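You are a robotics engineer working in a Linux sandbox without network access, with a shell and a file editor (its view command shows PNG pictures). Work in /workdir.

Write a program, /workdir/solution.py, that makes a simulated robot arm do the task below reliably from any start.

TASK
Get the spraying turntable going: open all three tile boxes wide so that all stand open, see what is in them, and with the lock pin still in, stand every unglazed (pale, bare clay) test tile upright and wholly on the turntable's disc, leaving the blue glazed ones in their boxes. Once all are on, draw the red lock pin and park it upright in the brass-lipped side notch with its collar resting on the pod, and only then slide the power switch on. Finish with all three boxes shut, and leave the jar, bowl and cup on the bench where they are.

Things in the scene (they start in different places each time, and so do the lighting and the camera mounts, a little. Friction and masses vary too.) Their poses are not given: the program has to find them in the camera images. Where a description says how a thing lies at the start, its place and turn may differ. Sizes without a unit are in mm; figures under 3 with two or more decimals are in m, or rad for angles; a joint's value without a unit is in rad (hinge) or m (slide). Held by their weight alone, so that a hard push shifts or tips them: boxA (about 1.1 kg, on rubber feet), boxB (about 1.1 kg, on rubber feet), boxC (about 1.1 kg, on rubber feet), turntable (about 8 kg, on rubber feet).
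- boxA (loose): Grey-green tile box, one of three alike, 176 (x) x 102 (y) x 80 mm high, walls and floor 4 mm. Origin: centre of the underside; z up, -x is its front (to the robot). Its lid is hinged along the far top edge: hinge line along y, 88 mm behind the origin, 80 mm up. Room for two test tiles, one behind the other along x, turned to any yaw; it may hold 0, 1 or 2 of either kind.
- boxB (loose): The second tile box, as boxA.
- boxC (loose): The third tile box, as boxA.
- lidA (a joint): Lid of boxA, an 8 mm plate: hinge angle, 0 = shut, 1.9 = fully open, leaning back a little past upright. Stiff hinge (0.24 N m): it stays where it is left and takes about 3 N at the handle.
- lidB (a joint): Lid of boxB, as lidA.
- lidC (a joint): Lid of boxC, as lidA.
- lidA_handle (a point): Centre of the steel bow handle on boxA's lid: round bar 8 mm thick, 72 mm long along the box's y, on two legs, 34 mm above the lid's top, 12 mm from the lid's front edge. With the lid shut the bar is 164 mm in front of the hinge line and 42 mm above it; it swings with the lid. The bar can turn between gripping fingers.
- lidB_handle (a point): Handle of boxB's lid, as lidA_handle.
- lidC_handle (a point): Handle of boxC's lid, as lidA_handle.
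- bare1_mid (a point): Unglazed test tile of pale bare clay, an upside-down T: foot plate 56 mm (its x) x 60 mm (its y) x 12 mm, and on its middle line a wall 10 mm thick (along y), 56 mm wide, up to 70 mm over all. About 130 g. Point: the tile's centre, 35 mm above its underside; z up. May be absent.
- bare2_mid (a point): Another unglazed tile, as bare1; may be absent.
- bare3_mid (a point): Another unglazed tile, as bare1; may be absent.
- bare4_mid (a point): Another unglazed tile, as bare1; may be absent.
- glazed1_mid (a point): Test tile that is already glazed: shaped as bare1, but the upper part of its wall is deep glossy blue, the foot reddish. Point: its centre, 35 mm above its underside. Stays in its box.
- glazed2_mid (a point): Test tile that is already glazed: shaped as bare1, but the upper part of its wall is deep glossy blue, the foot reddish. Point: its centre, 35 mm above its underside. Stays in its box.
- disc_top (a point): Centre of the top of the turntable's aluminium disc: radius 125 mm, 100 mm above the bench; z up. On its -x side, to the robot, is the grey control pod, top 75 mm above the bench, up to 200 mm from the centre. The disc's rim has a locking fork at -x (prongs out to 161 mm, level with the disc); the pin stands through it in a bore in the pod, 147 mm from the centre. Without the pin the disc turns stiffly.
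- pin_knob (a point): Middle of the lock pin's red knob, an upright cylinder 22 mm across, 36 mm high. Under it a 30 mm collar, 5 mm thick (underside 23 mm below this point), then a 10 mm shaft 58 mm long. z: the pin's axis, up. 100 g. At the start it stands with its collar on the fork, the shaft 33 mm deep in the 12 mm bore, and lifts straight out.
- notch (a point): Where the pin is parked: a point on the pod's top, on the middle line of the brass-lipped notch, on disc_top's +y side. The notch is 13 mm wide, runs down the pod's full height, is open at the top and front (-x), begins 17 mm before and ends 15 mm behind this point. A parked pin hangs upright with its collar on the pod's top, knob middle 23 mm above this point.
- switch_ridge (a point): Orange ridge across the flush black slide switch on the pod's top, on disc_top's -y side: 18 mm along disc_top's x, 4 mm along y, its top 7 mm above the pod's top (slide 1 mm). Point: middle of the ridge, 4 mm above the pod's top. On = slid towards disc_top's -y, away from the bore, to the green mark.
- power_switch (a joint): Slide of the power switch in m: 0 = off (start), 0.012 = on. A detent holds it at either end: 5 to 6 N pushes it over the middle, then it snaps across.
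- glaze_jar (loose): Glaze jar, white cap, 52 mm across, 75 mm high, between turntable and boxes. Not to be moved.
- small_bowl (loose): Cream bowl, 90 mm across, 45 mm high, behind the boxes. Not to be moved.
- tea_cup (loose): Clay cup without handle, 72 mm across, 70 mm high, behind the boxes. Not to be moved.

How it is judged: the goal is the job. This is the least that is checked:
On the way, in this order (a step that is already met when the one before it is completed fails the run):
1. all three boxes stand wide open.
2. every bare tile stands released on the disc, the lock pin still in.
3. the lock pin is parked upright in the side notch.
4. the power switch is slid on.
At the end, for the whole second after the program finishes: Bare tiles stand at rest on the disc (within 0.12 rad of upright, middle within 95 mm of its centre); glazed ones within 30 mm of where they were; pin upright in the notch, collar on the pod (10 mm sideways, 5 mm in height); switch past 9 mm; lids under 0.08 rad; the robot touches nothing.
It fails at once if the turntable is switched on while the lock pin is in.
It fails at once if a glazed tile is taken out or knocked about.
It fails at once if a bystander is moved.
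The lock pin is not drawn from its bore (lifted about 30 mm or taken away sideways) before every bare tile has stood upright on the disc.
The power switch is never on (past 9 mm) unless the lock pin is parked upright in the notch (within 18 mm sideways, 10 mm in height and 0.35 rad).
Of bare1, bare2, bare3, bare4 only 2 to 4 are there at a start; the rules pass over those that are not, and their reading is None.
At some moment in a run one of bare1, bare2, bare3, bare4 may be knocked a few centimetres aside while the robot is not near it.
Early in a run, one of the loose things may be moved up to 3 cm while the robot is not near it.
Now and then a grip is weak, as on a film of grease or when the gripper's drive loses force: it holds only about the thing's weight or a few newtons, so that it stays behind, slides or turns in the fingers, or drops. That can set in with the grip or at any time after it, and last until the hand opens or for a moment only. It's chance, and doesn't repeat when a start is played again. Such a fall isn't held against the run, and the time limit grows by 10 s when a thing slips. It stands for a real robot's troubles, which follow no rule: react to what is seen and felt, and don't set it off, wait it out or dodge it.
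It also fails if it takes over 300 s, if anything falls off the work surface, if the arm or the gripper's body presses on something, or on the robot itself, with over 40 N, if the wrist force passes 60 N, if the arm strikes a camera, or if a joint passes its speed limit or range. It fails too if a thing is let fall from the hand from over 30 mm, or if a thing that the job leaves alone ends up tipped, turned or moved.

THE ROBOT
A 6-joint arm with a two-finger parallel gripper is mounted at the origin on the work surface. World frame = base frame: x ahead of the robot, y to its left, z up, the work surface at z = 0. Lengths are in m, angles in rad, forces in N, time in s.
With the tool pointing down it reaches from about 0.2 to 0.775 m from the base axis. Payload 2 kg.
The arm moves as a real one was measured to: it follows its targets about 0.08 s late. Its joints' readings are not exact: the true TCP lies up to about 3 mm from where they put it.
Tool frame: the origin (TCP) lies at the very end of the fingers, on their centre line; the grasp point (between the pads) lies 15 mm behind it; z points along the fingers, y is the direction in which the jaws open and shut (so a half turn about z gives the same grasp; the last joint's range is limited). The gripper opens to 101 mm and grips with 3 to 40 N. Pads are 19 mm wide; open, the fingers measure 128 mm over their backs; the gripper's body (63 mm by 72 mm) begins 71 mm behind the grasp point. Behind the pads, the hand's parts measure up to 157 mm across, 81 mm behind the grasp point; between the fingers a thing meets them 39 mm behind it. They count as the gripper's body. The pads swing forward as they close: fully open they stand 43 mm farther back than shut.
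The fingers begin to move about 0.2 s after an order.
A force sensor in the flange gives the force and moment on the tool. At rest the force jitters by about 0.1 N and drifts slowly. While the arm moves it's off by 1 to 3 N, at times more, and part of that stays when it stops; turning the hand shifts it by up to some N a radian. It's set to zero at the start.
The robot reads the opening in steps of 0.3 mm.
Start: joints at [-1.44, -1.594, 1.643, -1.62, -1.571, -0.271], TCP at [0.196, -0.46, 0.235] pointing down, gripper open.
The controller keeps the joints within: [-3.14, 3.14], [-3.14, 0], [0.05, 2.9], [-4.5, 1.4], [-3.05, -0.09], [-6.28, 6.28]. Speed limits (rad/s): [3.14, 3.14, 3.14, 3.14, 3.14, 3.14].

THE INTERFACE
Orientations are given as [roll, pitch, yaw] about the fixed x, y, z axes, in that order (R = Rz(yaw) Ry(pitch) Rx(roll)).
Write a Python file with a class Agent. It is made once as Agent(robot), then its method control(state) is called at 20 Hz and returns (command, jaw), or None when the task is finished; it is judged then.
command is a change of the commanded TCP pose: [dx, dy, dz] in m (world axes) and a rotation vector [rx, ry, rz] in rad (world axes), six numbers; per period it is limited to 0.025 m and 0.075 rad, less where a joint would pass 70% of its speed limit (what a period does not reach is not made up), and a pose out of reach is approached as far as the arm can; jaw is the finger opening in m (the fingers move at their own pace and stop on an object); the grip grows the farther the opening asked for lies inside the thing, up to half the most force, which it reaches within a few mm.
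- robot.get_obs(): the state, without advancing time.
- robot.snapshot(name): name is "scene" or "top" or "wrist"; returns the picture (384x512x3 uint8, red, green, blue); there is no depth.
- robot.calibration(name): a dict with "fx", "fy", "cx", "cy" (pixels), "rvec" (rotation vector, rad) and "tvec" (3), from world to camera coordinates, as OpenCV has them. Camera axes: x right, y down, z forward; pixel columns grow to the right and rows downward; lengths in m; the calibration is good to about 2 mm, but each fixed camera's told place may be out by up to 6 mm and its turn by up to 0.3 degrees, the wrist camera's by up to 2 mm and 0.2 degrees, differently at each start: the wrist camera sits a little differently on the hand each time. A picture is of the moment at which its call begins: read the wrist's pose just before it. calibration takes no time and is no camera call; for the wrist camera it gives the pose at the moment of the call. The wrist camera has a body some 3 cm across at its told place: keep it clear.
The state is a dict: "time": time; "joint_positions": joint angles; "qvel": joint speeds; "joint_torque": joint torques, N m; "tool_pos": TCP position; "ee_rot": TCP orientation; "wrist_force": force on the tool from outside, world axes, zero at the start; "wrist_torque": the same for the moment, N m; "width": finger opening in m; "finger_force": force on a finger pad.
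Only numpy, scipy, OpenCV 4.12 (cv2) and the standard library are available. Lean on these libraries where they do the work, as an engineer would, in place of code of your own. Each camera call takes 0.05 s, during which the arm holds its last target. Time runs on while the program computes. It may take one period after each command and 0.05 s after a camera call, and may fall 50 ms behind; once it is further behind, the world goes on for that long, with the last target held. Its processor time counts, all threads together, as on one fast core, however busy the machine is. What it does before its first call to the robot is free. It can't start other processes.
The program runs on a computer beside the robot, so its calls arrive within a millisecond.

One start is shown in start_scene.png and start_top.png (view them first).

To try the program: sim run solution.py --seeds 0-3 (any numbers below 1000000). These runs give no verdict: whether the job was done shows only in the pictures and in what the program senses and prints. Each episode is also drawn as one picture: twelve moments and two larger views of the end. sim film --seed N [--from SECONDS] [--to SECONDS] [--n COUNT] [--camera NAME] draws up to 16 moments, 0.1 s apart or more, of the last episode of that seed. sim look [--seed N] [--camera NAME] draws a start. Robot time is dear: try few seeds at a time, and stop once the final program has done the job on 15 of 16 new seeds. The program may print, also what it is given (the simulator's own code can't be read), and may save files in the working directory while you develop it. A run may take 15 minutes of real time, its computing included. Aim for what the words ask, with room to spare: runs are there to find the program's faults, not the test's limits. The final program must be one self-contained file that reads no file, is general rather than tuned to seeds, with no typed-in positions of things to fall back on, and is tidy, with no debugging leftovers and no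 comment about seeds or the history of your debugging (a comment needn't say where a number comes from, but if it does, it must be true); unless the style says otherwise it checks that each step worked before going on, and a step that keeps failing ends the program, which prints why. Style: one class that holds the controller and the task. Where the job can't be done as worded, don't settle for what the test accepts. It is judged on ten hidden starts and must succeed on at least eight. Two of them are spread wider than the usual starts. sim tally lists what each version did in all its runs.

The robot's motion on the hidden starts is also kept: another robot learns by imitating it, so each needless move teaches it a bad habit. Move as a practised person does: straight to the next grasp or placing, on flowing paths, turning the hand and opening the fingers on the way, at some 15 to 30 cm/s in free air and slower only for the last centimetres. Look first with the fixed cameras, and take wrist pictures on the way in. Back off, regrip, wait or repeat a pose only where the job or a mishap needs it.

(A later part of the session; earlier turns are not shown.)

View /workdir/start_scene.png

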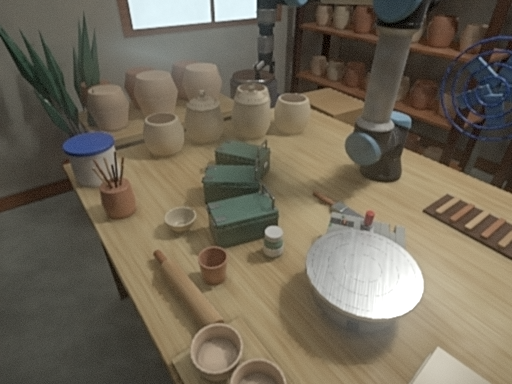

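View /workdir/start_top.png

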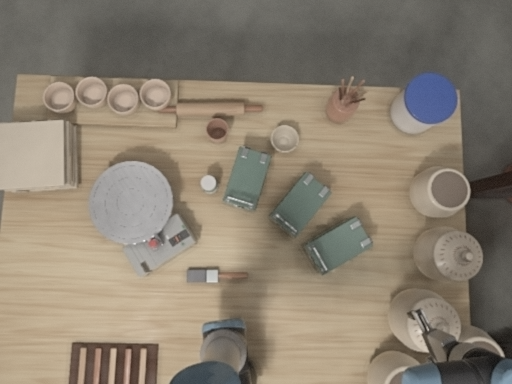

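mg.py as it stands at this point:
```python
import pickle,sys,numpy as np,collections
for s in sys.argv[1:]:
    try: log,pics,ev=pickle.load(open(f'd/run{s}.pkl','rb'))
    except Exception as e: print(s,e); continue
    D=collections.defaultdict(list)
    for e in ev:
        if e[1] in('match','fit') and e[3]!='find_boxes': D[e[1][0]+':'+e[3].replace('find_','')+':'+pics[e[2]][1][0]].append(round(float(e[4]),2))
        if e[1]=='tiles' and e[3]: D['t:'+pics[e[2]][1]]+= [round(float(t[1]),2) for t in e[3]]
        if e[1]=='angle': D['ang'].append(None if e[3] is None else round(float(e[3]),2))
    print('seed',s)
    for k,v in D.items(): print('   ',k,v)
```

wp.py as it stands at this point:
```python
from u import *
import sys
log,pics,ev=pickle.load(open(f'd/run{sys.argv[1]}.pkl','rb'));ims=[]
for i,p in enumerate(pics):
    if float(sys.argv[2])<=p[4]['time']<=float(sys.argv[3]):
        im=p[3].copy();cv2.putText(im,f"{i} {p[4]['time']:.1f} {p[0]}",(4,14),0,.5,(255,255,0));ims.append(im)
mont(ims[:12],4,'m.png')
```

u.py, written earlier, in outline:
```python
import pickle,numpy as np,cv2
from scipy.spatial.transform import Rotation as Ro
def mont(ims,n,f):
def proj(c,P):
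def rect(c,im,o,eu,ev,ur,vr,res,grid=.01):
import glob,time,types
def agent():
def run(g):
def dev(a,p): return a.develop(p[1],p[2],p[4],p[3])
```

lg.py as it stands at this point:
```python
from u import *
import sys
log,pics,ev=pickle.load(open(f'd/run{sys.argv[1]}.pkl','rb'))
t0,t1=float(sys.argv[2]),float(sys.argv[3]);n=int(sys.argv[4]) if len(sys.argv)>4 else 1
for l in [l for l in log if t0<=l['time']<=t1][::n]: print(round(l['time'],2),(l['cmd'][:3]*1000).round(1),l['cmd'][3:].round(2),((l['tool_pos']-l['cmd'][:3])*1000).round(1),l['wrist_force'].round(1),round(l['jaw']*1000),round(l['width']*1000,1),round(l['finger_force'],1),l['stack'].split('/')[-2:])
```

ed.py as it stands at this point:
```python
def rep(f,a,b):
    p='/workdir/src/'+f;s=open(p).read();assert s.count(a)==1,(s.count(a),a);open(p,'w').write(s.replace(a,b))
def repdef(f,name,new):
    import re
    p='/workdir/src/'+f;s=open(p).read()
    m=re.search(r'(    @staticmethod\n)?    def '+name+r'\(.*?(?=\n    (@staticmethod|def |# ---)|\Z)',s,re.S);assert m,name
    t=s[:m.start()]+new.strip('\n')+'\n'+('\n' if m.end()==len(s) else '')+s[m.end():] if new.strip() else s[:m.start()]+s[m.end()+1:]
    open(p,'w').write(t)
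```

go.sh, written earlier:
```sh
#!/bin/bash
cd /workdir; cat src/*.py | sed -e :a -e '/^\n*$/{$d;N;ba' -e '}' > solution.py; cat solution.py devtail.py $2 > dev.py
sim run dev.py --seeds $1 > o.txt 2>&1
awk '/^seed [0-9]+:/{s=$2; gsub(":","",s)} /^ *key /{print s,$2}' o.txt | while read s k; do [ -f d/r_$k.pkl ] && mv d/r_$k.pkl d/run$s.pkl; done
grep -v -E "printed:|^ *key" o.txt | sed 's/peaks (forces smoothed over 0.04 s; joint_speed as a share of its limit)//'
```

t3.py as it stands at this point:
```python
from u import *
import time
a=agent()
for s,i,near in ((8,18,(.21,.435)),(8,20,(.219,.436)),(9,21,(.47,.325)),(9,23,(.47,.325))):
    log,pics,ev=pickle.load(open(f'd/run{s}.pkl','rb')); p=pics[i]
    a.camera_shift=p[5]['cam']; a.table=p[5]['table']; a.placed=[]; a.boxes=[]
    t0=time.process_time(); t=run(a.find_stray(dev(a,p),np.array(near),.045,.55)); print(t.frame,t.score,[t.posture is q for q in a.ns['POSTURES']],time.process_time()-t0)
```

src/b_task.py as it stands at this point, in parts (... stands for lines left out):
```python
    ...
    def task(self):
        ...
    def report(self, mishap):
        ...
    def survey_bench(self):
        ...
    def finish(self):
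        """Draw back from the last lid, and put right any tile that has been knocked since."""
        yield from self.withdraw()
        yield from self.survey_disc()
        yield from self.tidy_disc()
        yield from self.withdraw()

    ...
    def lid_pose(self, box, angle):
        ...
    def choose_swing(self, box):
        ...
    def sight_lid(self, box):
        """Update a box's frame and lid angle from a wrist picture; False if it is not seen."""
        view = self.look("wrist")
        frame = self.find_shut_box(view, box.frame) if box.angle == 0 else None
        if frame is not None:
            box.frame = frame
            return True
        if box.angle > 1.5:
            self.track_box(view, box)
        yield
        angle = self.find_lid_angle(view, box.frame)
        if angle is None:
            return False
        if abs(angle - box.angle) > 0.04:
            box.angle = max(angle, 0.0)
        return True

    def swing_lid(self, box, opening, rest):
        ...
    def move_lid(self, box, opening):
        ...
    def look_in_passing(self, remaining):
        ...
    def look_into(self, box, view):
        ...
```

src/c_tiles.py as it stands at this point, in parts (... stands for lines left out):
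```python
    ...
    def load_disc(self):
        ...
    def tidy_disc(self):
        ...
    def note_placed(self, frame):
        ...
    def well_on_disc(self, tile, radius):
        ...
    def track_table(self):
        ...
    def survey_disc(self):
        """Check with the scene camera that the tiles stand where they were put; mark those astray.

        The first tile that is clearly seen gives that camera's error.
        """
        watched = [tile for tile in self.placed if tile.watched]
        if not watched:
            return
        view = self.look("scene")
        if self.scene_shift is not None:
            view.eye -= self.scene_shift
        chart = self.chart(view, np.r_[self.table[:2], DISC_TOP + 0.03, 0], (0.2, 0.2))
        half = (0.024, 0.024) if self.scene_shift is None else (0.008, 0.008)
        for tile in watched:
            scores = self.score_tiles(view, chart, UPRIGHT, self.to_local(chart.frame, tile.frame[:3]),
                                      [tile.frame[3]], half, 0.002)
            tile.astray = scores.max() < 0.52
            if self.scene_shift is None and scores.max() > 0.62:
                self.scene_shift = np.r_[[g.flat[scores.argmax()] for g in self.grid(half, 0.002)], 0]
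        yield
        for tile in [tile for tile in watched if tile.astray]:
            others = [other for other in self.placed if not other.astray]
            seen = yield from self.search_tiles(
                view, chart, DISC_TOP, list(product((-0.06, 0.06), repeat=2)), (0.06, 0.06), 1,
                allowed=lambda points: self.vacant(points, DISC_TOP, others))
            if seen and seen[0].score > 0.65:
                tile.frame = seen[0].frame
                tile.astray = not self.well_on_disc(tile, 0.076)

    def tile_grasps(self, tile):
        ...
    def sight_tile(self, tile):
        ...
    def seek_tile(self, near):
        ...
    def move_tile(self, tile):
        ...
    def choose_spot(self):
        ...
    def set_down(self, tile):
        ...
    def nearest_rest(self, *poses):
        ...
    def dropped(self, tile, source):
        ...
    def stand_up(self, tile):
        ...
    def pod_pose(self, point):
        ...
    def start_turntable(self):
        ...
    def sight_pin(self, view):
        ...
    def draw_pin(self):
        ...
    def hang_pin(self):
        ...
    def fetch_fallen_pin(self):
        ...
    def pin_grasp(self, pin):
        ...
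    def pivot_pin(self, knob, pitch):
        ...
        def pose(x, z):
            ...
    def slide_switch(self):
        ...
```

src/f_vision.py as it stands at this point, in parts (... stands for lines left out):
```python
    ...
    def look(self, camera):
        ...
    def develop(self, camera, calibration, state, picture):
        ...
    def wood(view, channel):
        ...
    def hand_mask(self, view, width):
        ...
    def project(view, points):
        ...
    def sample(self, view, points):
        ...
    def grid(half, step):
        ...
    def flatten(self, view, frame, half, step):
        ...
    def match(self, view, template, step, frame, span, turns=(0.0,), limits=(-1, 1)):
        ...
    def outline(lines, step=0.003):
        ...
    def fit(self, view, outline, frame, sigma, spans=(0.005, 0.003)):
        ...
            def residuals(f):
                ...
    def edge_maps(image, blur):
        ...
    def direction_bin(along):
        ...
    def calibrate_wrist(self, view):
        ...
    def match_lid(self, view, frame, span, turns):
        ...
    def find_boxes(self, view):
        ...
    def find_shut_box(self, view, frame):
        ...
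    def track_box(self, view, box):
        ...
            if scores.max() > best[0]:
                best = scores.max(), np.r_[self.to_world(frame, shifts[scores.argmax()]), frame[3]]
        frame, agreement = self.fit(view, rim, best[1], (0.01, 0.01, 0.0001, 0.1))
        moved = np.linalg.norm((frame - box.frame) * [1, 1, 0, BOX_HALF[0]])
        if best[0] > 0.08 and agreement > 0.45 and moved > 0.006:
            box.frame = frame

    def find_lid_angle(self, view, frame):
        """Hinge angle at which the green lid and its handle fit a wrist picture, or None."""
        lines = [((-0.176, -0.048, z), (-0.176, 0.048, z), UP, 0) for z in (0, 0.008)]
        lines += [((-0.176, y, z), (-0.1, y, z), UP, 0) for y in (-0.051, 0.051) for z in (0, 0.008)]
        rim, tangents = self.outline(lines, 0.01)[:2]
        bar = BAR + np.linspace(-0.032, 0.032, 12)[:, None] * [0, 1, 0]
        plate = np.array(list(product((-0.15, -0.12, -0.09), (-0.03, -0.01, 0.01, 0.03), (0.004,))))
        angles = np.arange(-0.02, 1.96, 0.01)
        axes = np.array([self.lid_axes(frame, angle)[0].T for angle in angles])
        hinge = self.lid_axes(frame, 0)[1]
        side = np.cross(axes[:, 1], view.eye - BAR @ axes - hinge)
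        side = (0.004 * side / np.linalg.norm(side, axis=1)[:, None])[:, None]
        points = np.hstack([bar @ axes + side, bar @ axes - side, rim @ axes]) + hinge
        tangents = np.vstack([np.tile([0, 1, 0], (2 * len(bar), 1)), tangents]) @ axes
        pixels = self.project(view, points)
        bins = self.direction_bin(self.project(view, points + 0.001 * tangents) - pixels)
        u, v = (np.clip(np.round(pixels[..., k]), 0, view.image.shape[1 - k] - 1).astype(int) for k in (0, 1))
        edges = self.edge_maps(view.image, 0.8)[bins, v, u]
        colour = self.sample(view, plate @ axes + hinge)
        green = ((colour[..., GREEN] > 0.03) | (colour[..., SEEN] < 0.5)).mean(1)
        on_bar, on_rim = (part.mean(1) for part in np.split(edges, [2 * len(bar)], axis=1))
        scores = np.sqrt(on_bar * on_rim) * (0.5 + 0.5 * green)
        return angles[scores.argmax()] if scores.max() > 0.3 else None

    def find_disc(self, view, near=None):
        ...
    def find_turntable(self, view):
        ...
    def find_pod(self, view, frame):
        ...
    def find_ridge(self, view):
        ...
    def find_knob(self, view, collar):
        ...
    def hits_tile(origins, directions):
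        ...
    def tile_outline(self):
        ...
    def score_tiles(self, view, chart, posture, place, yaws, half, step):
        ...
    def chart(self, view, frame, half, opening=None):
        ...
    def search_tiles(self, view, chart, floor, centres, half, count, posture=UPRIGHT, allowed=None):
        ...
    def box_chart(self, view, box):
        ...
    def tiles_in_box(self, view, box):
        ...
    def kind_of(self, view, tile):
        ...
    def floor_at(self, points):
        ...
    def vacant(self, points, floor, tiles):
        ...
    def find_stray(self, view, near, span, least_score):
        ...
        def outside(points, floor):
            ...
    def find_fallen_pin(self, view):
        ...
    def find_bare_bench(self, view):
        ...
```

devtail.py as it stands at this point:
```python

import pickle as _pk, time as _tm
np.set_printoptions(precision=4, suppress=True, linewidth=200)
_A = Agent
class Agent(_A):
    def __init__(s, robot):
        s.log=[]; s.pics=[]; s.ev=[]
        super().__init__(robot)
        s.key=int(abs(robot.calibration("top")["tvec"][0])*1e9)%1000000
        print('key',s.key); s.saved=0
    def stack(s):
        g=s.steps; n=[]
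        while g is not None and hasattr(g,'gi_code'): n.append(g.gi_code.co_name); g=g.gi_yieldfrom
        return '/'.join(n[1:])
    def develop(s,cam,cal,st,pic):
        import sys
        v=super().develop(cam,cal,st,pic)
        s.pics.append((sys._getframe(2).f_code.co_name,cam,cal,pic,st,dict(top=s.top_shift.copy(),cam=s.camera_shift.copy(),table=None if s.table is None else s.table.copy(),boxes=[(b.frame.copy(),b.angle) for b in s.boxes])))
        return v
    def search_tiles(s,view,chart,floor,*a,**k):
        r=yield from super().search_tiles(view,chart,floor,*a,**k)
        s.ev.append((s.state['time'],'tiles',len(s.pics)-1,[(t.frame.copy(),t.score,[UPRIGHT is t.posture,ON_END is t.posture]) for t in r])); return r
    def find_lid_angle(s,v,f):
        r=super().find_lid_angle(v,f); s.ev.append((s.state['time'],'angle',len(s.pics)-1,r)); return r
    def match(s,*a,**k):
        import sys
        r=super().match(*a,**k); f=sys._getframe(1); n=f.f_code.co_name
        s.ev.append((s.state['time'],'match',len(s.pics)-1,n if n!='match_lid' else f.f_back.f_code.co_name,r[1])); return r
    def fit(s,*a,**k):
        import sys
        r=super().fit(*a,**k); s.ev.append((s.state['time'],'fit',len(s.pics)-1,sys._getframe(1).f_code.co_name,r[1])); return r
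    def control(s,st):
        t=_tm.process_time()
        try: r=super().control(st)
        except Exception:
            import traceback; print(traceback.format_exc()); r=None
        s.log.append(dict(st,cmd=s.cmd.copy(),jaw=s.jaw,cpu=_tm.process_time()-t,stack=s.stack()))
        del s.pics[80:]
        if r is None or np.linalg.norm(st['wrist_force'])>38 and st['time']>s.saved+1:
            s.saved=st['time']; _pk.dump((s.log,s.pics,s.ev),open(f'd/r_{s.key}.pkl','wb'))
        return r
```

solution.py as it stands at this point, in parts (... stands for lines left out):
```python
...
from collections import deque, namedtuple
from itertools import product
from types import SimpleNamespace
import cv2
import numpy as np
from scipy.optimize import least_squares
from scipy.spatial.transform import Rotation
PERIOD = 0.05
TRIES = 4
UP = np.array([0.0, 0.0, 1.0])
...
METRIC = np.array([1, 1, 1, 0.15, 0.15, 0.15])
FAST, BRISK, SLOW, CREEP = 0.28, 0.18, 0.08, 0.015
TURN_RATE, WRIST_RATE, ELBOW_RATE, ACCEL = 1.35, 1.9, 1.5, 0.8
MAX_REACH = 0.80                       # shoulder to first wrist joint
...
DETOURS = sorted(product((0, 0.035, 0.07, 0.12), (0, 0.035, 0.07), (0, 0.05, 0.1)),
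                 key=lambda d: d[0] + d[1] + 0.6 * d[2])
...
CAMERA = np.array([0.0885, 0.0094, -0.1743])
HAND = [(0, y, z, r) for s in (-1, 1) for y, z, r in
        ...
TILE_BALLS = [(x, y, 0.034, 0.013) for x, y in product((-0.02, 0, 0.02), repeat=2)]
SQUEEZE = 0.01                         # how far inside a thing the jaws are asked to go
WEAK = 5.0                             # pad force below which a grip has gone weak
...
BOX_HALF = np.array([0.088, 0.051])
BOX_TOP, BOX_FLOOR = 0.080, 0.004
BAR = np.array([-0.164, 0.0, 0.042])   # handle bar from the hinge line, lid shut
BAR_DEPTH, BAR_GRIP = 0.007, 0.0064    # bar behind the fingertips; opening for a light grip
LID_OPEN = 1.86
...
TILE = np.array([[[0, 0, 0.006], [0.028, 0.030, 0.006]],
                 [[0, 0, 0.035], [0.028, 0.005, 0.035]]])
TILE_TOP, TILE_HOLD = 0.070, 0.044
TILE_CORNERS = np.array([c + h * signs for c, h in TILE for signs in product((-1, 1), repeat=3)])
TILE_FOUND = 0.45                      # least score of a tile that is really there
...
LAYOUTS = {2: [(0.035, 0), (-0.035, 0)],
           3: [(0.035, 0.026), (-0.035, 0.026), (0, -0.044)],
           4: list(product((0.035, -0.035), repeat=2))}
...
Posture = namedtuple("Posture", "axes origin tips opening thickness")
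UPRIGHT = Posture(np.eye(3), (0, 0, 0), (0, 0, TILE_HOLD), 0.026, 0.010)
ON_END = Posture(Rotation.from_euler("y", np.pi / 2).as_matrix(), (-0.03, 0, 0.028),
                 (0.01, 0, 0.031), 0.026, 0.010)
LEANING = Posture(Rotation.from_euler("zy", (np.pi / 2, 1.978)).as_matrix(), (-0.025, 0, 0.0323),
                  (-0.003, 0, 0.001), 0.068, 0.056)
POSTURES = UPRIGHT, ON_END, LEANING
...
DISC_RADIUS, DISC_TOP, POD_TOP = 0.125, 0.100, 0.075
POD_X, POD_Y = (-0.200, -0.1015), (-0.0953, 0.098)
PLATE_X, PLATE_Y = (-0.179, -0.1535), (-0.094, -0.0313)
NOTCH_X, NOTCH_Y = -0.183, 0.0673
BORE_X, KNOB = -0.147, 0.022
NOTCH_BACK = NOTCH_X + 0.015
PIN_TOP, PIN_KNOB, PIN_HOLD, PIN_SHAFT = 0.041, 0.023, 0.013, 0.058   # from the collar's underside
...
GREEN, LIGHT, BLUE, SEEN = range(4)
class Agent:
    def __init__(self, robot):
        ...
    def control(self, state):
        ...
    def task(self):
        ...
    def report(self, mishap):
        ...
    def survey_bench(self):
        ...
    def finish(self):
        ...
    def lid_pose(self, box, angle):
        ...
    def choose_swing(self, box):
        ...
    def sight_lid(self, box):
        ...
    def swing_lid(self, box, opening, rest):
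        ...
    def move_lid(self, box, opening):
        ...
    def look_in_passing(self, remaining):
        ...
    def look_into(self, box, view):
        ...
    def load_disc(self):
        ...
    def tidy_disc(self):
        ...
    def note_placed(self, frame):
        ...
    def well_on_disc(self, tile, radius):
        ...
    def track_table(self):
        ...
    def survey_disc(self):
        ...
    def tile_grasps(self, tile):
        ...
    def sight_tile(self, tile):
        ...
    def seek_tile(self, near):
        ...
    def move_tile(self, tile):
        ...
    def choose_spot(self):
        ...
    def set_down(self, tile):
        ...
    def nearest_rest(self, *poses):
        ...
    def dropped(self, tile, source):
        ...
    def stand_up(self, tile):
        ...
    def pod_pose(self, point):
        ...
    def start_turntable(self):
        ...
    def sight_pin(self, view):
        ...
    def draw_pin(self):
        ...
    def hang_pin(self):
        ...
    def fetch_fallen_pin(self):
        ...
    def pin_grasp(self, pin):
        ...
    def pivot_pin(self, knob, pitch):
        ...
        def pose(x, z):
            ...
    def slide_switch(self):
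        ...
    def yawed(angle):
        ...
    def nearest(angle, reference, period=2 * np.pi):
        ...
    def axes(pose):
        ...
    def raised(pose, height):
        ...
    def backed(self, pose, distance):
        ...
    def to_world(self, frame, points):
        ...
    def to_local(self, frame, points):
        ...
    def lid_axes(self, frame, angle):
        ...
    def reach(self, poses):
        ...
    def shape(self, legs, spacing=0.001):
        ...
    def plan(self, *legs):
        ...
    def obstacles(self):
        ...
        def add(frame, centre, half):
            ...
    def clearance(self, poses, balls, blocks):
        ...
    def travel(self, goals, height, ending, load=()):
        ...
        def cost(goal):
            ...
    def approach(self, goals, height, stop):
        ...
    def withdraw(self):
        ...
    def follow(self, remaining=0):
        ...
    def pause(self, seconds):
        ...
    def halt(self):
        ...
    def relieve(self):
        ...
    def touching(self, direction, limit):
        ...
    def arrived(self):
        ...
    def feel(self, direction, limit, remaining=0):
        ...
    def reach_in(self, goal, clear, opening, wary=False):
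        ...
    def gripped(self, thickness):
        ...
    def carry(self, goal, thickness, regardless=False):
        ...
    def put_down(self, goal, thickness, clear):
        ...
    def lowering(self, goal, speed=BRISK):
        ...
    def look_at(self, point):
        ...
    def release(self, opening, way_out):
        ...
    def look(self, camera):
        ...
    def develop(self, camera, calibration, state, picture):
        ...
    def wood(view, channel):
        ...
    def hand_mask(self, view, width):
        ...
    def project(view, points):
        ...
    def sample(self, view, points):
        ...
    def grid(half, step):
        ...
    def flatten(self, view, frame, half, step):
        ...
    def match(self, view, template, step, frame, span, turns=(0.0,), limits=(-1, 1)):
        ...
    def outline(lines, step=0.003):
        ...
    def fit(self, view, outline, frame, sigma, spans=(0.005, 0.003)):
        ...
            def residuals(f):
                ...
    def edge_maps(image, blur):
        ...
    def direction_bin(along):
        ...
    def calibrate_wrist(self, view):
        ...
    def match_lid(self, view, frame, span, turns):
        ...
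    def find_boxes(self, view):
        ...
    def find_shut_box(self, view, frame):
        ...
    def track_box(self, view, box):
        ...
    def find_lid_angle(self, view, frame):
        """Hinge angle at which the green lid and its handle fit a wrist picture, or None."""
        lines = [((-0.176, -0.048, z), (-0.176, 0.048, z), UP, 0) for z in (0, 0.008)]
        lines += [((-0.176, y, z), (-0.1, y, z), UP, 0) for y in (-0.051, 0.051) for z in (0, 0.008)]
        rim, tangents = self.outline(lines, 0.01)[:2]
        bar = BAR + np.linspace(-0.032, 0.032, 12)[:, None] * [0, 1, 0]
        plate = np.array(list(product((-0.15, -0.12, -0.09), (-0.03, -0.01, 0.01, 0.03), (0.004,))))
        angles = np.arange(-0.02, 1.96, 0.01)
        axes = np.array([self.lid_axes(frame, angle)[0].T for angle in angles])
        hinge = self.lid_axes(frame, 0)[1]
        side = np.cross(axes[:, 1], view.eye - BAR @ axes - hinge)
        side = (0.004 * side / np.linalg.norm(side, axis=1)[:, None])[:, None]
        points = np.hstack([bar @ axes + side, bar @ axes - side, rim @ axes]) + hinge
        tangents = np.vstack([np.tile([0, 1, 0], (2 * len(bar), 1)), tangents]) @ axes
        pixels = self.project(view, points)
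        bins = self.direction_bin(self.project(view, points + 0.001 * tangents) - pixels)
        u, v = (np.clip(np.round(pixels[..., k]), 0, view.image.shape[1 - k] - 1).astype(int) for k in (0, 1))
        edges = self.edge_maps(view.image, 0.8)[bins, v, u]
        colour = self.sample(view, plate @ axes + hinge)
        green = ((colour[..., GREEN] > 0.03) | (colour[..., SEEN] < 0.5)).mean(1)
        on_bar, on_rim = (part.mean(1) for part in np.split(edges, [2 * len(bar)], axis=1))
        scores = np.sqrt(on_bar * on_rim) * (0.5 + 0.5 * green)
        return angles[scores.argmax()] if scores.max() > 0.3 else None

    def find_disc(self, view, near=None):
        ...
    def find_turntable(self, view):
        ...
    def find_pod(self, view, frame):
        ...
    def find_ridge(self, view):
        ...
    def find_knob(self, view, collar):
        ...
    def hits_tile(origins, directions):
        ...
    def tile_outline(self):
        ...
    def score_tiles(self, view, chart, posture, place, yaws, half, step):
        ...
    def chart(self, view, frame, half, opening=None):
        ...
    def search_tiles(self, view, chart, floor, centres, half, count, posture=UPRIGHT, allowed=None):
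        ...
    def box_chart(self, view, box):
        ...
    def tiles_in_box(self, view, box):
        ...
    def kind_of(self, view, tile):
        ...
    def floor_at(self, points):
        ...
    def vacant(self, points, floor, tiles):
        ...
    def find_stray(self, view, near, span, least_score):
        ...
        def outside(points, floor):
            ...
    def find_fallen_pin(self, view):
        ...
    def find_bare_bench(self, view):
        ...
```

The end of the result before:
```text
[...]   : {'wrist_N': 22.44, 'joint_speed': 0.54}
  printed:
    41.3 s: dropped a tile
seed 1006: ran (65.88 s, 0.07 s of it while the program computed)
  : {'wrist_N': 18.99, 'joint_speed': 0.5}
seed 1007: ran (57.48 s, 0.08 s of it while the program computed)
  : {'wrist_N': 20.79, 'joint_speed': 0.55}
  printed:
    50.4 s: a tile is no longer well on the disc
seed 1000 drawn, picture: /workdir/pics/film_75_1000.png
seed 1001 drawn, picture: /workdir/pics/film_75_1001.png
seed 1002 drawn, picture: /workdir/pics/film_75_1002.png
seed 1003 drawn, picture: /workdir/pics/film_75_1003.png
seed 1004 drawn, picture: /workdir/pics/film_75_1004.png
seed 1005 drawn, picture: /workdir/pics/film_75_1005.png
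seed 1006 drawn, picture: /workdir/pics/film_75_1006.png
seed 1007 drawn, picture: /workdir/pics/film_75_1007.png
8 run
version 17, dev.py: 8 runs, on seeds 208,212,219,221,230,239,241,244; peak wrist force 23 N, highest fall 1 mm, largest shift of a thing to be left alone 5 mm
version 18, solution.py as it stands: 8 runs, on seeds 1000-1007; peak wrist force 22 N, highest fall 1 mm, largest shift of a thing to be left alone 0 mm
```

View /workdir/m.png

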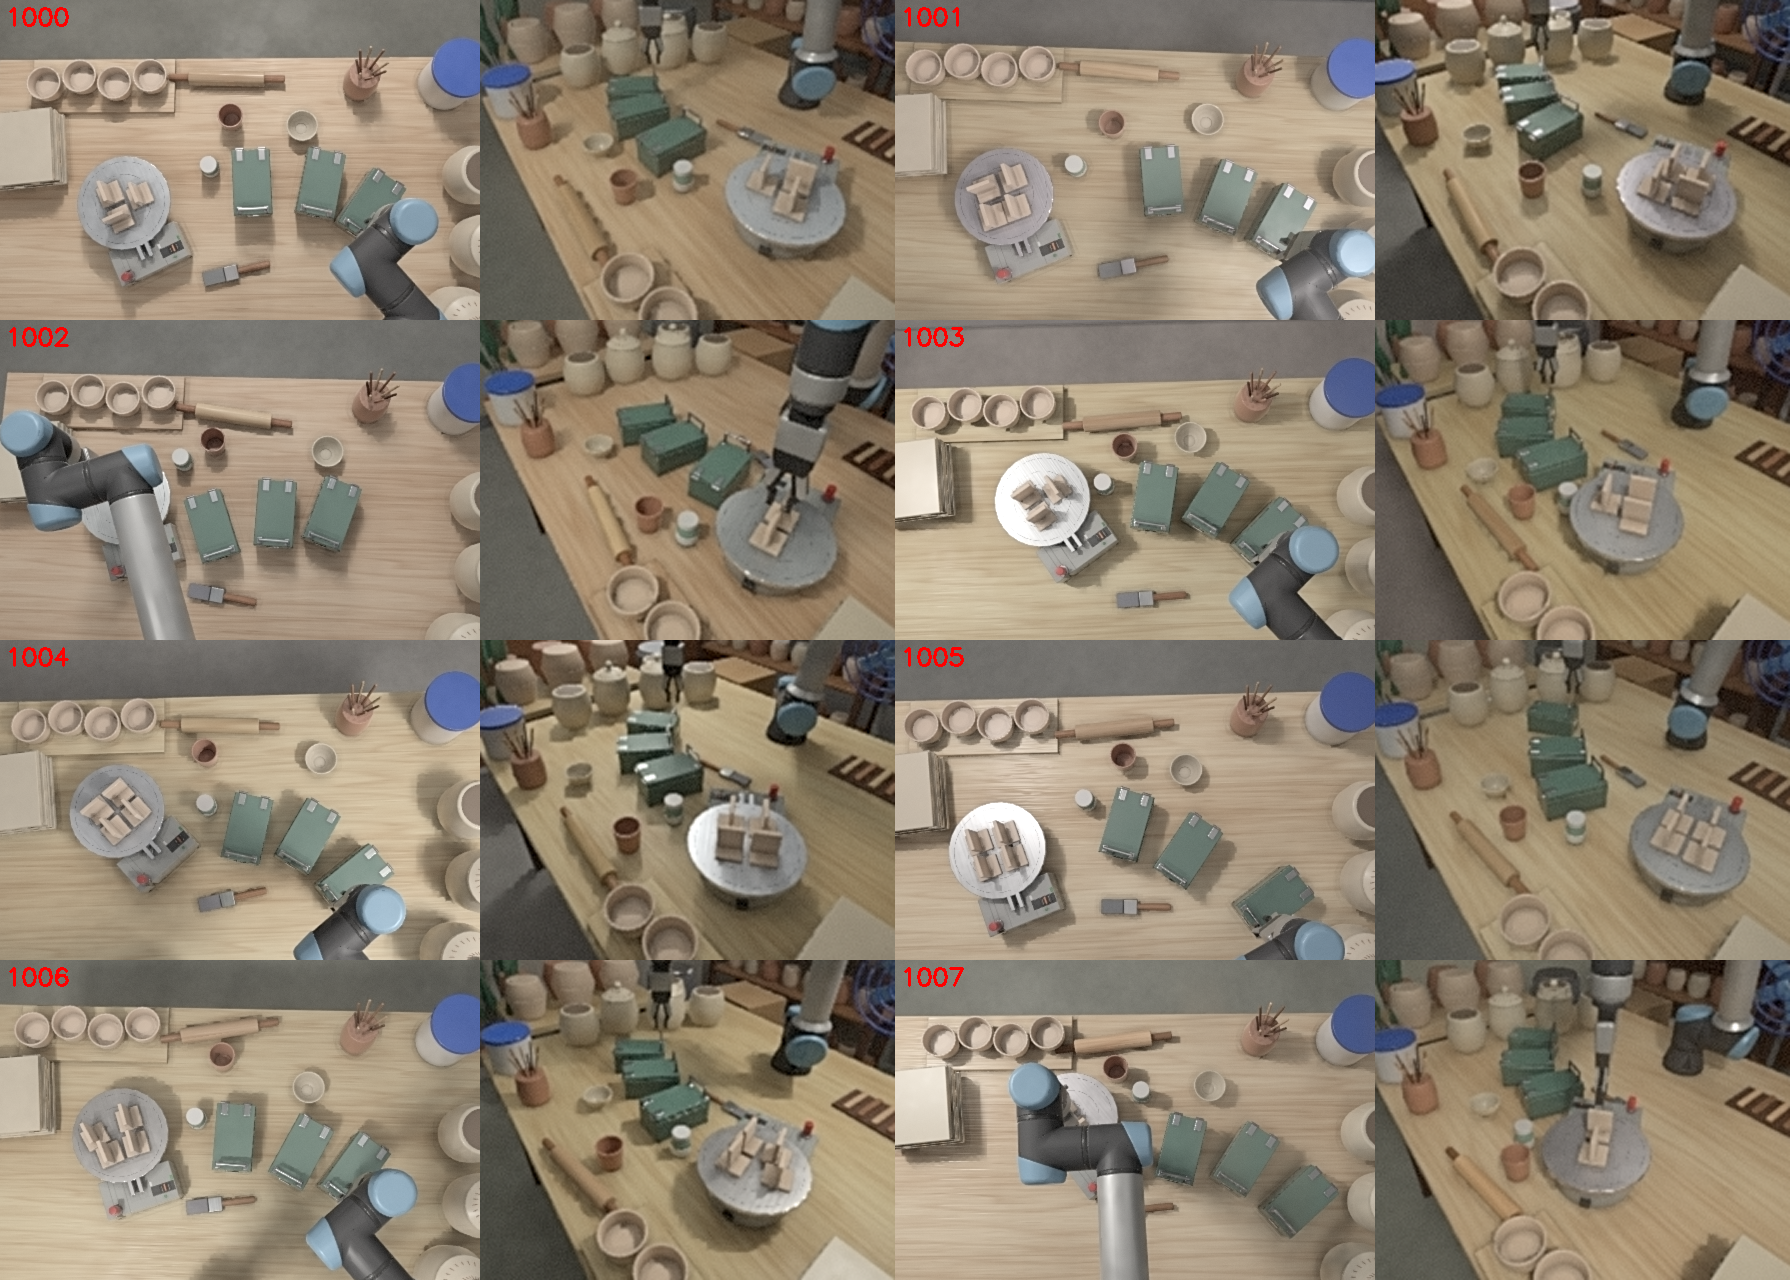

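```bash
cd /workdir && ./go.sh 1002; python mg.py 1002 | grep -E "ang|track"; python wp.py 1002 36 54
```

View /workdir/m.png

```text
seed 1002: ran (54.78 s, 0.07 s of it while the program computed)
  : {'wrist_N': 16.97, 'joint_speed': 0.56}
    48.5 s: a lid is not where it was expected
seed 1002 drawn, picture: /workdir/pics/film_76_1002.png
1 run
    f:track_box:w [0.74, 0.91, 0.94, 0.91, 0.59, 0.96, 0.88, 0.82, 0.74]
    ang [1.87, 1.88, None, 1.88]
```

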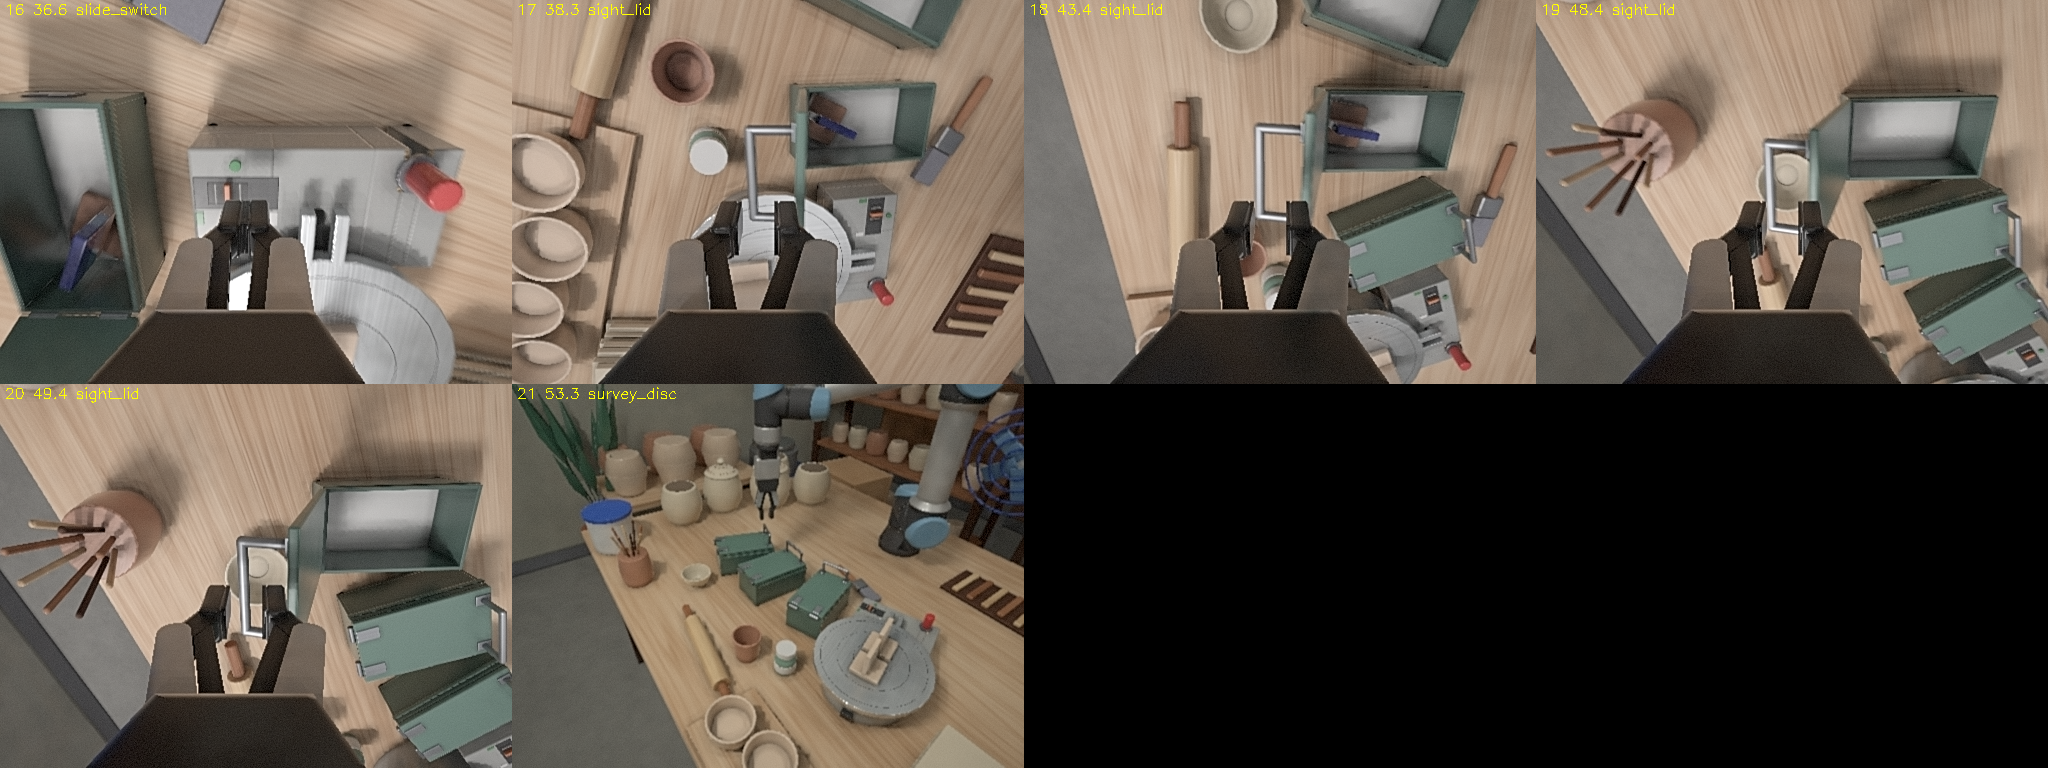

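```bash
cd /workdir && cat > t13.py <<'E'
from u import *
src=''.join(open(f).read() for f in sorted(glob.glob('src/*.py')))
s2=src.replace("return angles[scores.argmax()] if scores.max() > 0.3 else None","k=scores.argmax(); return round(angles[k],2),scores[k].round(2),on_bar[k].round(2),on_rim[k].round(2),green[k].round(2),scores[abs(angles-angles[k])>.12].max().round(2)")
ns={};exec(s2,ns);A=ns['Agent'];a=A.__new__(A);a.top_shift=np.zeros(3)
for s in (1002,204,212,214,215,217,219,225,231,208,221,230,239,241,244,9):
    log,pics,ev=pickle.load(open(f'd/run{s}.pkl','rb')); out=[]
    for e in ev:
        if e[1]=='angle':
            p=pics[e[2]]; a.camera_shift=p[5]['cam']; v=dev(a,p)
            fr=min((b[0] for b in pics[min(e[2]+1,len(pics)-1)][5]['boxes']),key=lambda f:np.linalg.norm(a.to_world(f,(.16,0,0))[:2]-v.tcp[:2]))
            out.append(' '.join('%.2f'%x for x in a.find_lid_angle(v,fr)))
    print(s,' | '.join(out))
E
python t13.py; sim film --seed 1002 --from 52 --to 55 --n 12 --camera scene
```

```text
1002 1.87 0.54 0.71 0.41 1.00 0.21 | 1.88 0.34 0.69 0.22 0.75 0.15 | 1.89 0.23 0.46 0.16 0.67 0.13 | 1.88 0.30 0.71 0.21 0.58 0.14
204 1.87 0.40 0.85 0.34 0.50 0.20 | 1.87 0.55 0.86 0.35 1.00 0.33 | 1.87 0.50 0.70 0.36 1.00 0.19
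212 1.85 0.47 0.82 0.36 0.75 0.42 | 1.88 0.47 0.67 0.33 1.00 0.10 | 1.88 0.45 0.58 0.35 1.00 0.12
214 1.86 0.62 0.79 0.48 1.00 0.35 | 1.87 0.53 0.87 0.36 0.92 0.14 | 1.87 0.44 0.78 0.29 0.83 0.15
215 1.87 0.41 0.73 0.36 0.58 0.14 | 1.87 0.62 0.89 0.43 1.00 0.09 | 1.86 0.54 0.69 0.42 1.00 0.10
217 1.87 0.60 0.71 0.52 1.00 0.29 | 1.87 0.58 0.77 0.43 1.00 0.14 | 1.88 0.35 0.72 0.23 0.75 0.11
219 1.87 0.46 0.82 0.28 0.92 0.14 | 1.84 0.36 0.82 0.22 0.67 0.14 | 1.87 0.37 0.83 0.20 0.83 0.14
225 1.84 0.38 0.81 0.36 0.42 0.19 | 1.82 0.50 0.88 0.37 0.75 0.20 | 1.82 0.51 0.81 0.42 0.75 0.13
231 1.82 0.36 0.84 0.35 0.33 0.16 | 1.82 0.32 0.82 0.28 0.33 0.13 | 1.82 0.40 0.86 0.30 0.58 0.12
208 1.87 0.57 0.79 0.41 1.00 0.36 | 1.87 0.47 0.75 0.32 0.92 0.11 | 1.84 0.43 0.77 0.26 0.92 0.11
221 1.87 0.46 0.71 0.33 0.92 0.37 | 1.87 0.54 0.80 0.36 1.00 0.10 | 1.87 0.55 0.82 0.37 1.00 0.10
230 1.84 0.44 0.78 0.33 0.75 0.15 | 1.87 0.43 0.90 0.32 0.58 0.19 | 1.86 0.62 0.80 0.48 1.00 0.16
239 1.87 0.37 0.74 0.37 0.42 0.09 | 1.87 0.41 0.86 0.35 0.50 0.17 | 1.87 0.57 0.86 0.41 0.92 0.11
241 1.87 0.43 0.87 0.38 0.50 0.41 | 1.87 0.60 0.78 0.46 1.00 0.12 | 1.87 0.58 0.80 0.42 1.00 0.10
244 1.87 0.53 0.84 0.39 0.83 0.12 | 1.79 0.46 0.80 0.29 0.92 0.16 | 1.82 0.47 0.81 0.28 1.00 0.15
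9 1.87 0.38 0.73 0.27 0.75 0.27 | 1.87 0.45 0.67 0.33 0.92 0.12 | 1.87 0.52 0.69 0.38 1.00 0.11
picture: /workdir/pics/part_2_1002.png
```

View /workdir/pics/part_2_1002.png

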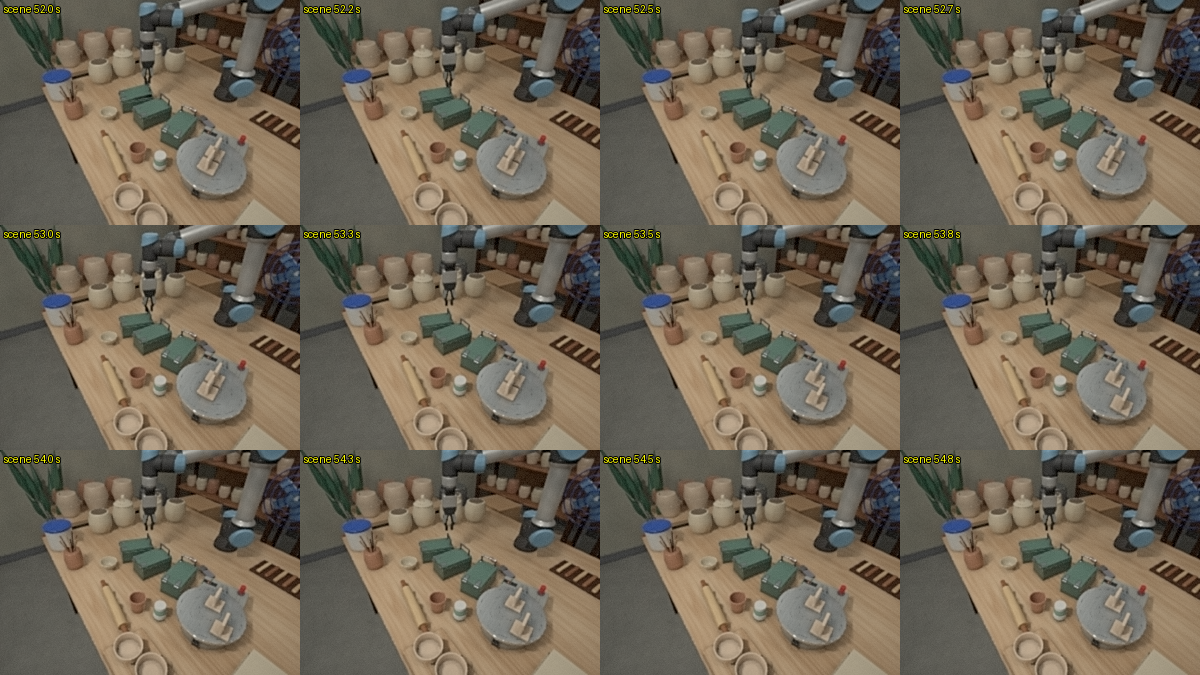

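```bash
cd /workdir && python lg.py 1002 52.4 56 1 | cut -c1-150; sim film --seed 1002 --from 53.2 --to 53.9 --n 8 --camera scene
```

```text
52.42 [ 461.8 -199.8  114.6] [-1.92  0.    0.  ] [ 0.5 -0.8  2.7] [-2.9 -4.9  1.4] 6 7.1 9.8 ['move_lid', 'swing_lid']
52.48 [ 461.6 -199.7  113.6] [-1.92  0.    0.  ] [ 0.5 -0.8  2.7] [-2.9 -5.3  1.3] 6 7.1 9.8 ['move_lid', 'swing_lid']
52.52 [ 461.9 -200.7  115.6] [-1.92  0.    0.  ] [0. 0. 0.] [-5.8 -4.6 13.4] 6 7.1 11.1 ['swing_lid', 'relieve']
52.58 [ 461.9 -200.7  115.6] [-1.92  0.    0.  ] [-0.  -0.1 -0.3] [-7.2 -2.6 18.9] 18 7.1 11.7 ['move_lid', 'release']
52.62 [ 461.9 -200.7  115.6] [-1.92  0.    0.  ] [-0.  -0.2  0.2] [-4.3 -2.   7.1] 18 7.1 10.4 ['move_lid', 'release']
52.67 [ 461.9 -200.7  115.6] [-1.92  0.    0.  ] [-0.1 -0.2  0.3] [-3.9 -1.6  4. ] 18 7.1 10.1 ['move_lid', 'release']
52.73 [ 461.9 -200.7  115.6] [-1.92  0.    0.  ] [-0.1 -0.3  0.3] [-3.6 -1.4  4.5] 18 7.1 10.2 ['move_lid', 'release']
52.77 [ 461.9 -200.7  115.6] [-1.92  0.    0.  ] [-0.  -0.3  0.3] [-3.5 -1.6  4.7] 18 7.1 10.2 ['move_lid', 'release']
52.83 [ 461.9 -200.7  116.6] [-1.92  0.    0.  ] [-0.  -0.1 -0.9] [-1.3 -1.1  0.3] 18 12.2 0.0 ['withdraw', 'follow']
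52.88 [ 461.9 -200.7  119.6] [-1.92  0.    0.  ] [-0.1  0.  -3.9] [-1.6 -1.5  0.2] 18 17.6 0.0 ['withdraw', 'follow']
52.92 [ 461.9 -200.7  124.6] [-1.92  0.    0.  ] [-0.1  0.1 -8.3] [-1.3 -1.6 -0.3] 18 17.9 0.0 ['withdraw', 'follow']
52.98 [ 461.9 -200.7  131.6] [-1.92  0.    0.  ] [ -0.2   0.1 -13.2] [-1.6 -1.5 -1. ] 18 17.9 0.0 ['withdraw', 'follow']
53.02 [ 461.9 -200.7  140.3] [-1.92  0.    0.  ] [ -0.2   0.2 -18. ] [-1.8 -0.1 -1.5] 18 17.9 0.0 ['withdraw', 'follow']
53.08 [ 461.9 -200.7  148.3] [-1.92  0.    0.  ] [ -0.2   0.2 -20.1] [-1.8 -0.8 -1.8] 18 17.9 0.0 ['withdraw', 'follow']
53.12 [ 461.9 -200.7  154.3] [-1.92  0.    0.  ] [ -0.1   0.1 -18.4] [-2.3 -1.2 -1.7] 18 17.9 0.0 ['withdraw', 'follow']
53.17 [ 461.9 -200.7  158.3] [-1.92  0.    0.  ] [  0.   -0.  -14.3] [-2.  -1.  -0.1] 18 17.9 0.0 ['withdraw', 'follow']
53.23 [ 461.9 -200.7  160.1] [-1.92  0.    0.  ] [ 0.2 -0.1 -9.1] [-0.8 -1.6  1.1] 18 17.9 0.0 ['withdraw', 'follow']
53.27 [ 461.9 -200.7  160.6] [-1.92  0.    0.  ] [ 0.2 -0.2 -4.6] [-1.  -1.   0.6] 18 17.9 0.0 ['withdraw', 'follow']
53.33 [ 461.9 -200.7  160.6] [-1.92  0.    0.  ] [ 0.2 -0.2 -1.6] [-1.5 -1.  -0.5] 18 17.9 0.0 ['finish', 'survey_disc']
53.42 [ 461.9 -200.7  160.6] [-1.92  0.    0.  ] [ 0.1 -0.1  0. ] [-1.4 -1.3 -0.4] 18 17.9 0.0 ['withdraw', 'follow']
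53.48 [ 461.9 -200.7  160.6] [-1.92  0.    0.  ] [ 0. -0.  0.] [-1.7 -1.1 -0.7] 18 17.9 0.0 ['']
picture: /workdir/pics/part_3_1002.png
```

```bash
cd /workdir && python - <<'E'
from ed import *
rep('b_task.py','''        yield from self.tidy_disc()
        yield from self.withdraw()
''','''        if any(tile.astray for tile in self.placed):
            yield from self.tidy_disc()
            yield from self.withdraw()
''')
rep('c_tiles.py','''self.grid(half, 0.002)], 0]
        yield
''','''self.grid(half, 0.002)], 0]
''')
rep('b_task.py','self.find_lid_angle(view, box.frame)','self.find_lid_angle(view, box.frame, box.angle)')
rep('f_vision.py','''    def find_lid_angle(self, view, frame):
        """Hinge angle at which the green lid and its handle fit a wrist picture, or None."""
''','''    def find_lid_angle(self, view, frame, expected):
        """Hinge angle at which the green lid and its handle fit a wrist picture, or None.

        Less evidence is asked for near the angle at which the lid was left.
        """
''')
rep('f_vision.py','''(0.5 + 0.5 * green)
        return angles[scores.argmax()] if scores.max() > 0.3 else None''','''(0.5 + 0.5 * green) + 0.1 * (abs(angles - expected) < 0.1)
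        return angles[scores.argmax()] if scores.max() > 0.27 else None''')
s=open('/workdir/devtail.py').read().replace('def find_lid_angle(s,v,f):','def find_lid_angle(s,v,f,e):').replace('find_lid_angle(v,f)','find_lid_angle(v,f,e)'); open('/workdir/devtail.py','w').write(s)
E
python - <<'E'
from u import *
from types import SimpleNamespace as NS
a=agent()
for f in sorted(glob.glob('d/run*.pkl')):
    try: log,pics,ev=pickle.load(open(f,'rb')); b0=pics[2][5]['boxes']; b1=pics[-1][5]['boxes']
    except Exception as e: continue
    print(f,[int(np.linalg.norm(x[0][:2]-y[0][:2])*1e3) for x,y in zip(b0,b1)],int(1e3*np.linalg.norm(pics[2][5]['table'][:2]-pics[-1][5]['table'][:2])),[round(float(max(p[5]['boxes'][k][1] for p in pics[2:])),2) for k in range(3)],[round(float(np.hypot(*b[0][:2])),2) for b in b1])
for r in (.6,.63,.65,.67,.69,.71,.73):
    o=[]
    for y in (-.4,0,.4):
        b=NS(frame=np.array([r,0,0,y]),angle=0); a.choose_swing(b); o.append((round(float(b.lean),2),round(float(b.wide),2),round(float(a.reach(a.lid_pose(b,b.wide))),3)))
    print(r,o)
E
```

```text
d/run0.pkl [7, 7, 6] 7 [1.81, 1.86, 1.79] [0.62, 0.51, 0.63]
d/run1.pkl [13, 11, 11] 9 [1.79, 1.84, 1.86] [0.63, 0.61, 0.6]
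d/run1002.pkl [7, 8, 6] 4 [1.86, 1.86, 1.86] [0.58, 0.54, 0.5]
d/run2.pkl [6, 6, 6] 6 [1.86, 1.86, 1.86] [0.51, 0.58, 0.61]
d/run204.pkl [9, 8, 8] 7 [1.86, 1.86, 1.86] [0.52, 0.5, 0.54]
d/run208.pkl [5, 4, 4] 2 [1.84, 1.86, 1.86] [0.6, 0.58, 0.53]
d/run212.pkl [3, 4, 5] 2 [1.86, 1.86, 1.86] [0.51, 0.52, 0.54]
d/run214.pkl [2, 4, 5] 7 [1.86, 1.86, 1.86] [0.53, 0.53, 0.51]
d/run215.pkl [6, 3, 4] 0 [1.86, 1.86, 1.86] [0.49, 0.52, 0.58]
d/run217.pkl [12, 9, 7] 7 [1.86, 1.86, 1.86] [0.57, 0.51, 0.5]
d/run219.pkl [9, 6, 5] 6 [1.86, 1.84, 1.86] [0.54, 0.6, 0.56]
d/run221.pkl [4, 4, 3] 5 [1.86, 1.86, 1.86] [0.52, 0.53, 0.53]
d/run225.pkl [8, 6, 6] 5 [1.81, 1.81, 1.84] [0.62, 0.62, 0.6]
d/run230.pkl [7, 5, 3] 5 [1.86, 1.86, 1.84] [0.53, 0.58, 0.6]
d/run231.pkl [7, 8, 8] 6 [1.81, 1.81, 1.81] [0.62, 0.61, 0.62]
d/run239.pkl [4, 6, 4] 4 [1.86, 1.86, 1.86] [0.55, 0.59, 0.58]
d/run241.pkl [5, 5, 3] 5 [1.86, 1.86, 1.86] [0.49, 0.53, 0.56]
d/run244.pkl [4, 1, 3] 4 [1.81, 1.79, 1.86] [0.62, 0.63, 0.54]
d/run3.pkl [2, 3, 4] 3 [1.81, 1.86, 1.86] [0.62, 0.56, 0.52]
d/run4.pkl [9, 6, 4] 2 [1.81, 1.86, 1.86] [0.61, 0.58, 0.56]
d/run5.pkl [7, 3, 2] 1 [1.86, 1.86, 1.79] [0.55, 0.57, 0.63]
d/run6.pkl [4, 1, 1] 7 [1.81, 1.86, 1.86] [0.62, 0.58, 0.5]
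d/run7.pkl [6, 4, 2] 2 [1.86, 1.86, 1.86] [0.59, 0.54, 0.5]
d/run8.pkl [3, 5, 3] 2 [1.86, 1.84, 1.81] [0.58, 0.61, 0.61]
d/run9.pkl [10, 9, 9] 8 [1.86, 1.86, 1.86] [0.51, 0.55, 0.57]
0.6 [(0.0, 1.86, 0.759), (-0.02, 1.84, 0.758), (0.0, 1.86, 0.759)]
0.63 [(-0.05, 1.81, 0.765), (-0.07, 1.79, 0.763), (-0.05, 1.81, 0.766)]
0.65 [(-0.1, 1.76, 0.762), (-0.1, 1.76, 0.77), (-0.1, 1.76, 0.763)]
0.67 [(-0.12, 1.74, 0.769), (-0.15, 1.71, 0.765), (-0.12, 1.74, 0.77)]
0.69 [(-0.17, 1.69, 0.766), (-0.17, 1.69, 0.771), (-0.17, 1.69, 0.766)]
0.71 [(-0.2, 1.66, 0.773), (-0.2, 1.66, 0.778), (-0.2, 1.66, 0.773)]
0.73 [(-0.25, 1.61, 0.769), (-0.25, 1.61, 0.772), (-0.25, 1.61, 0.769)]
```

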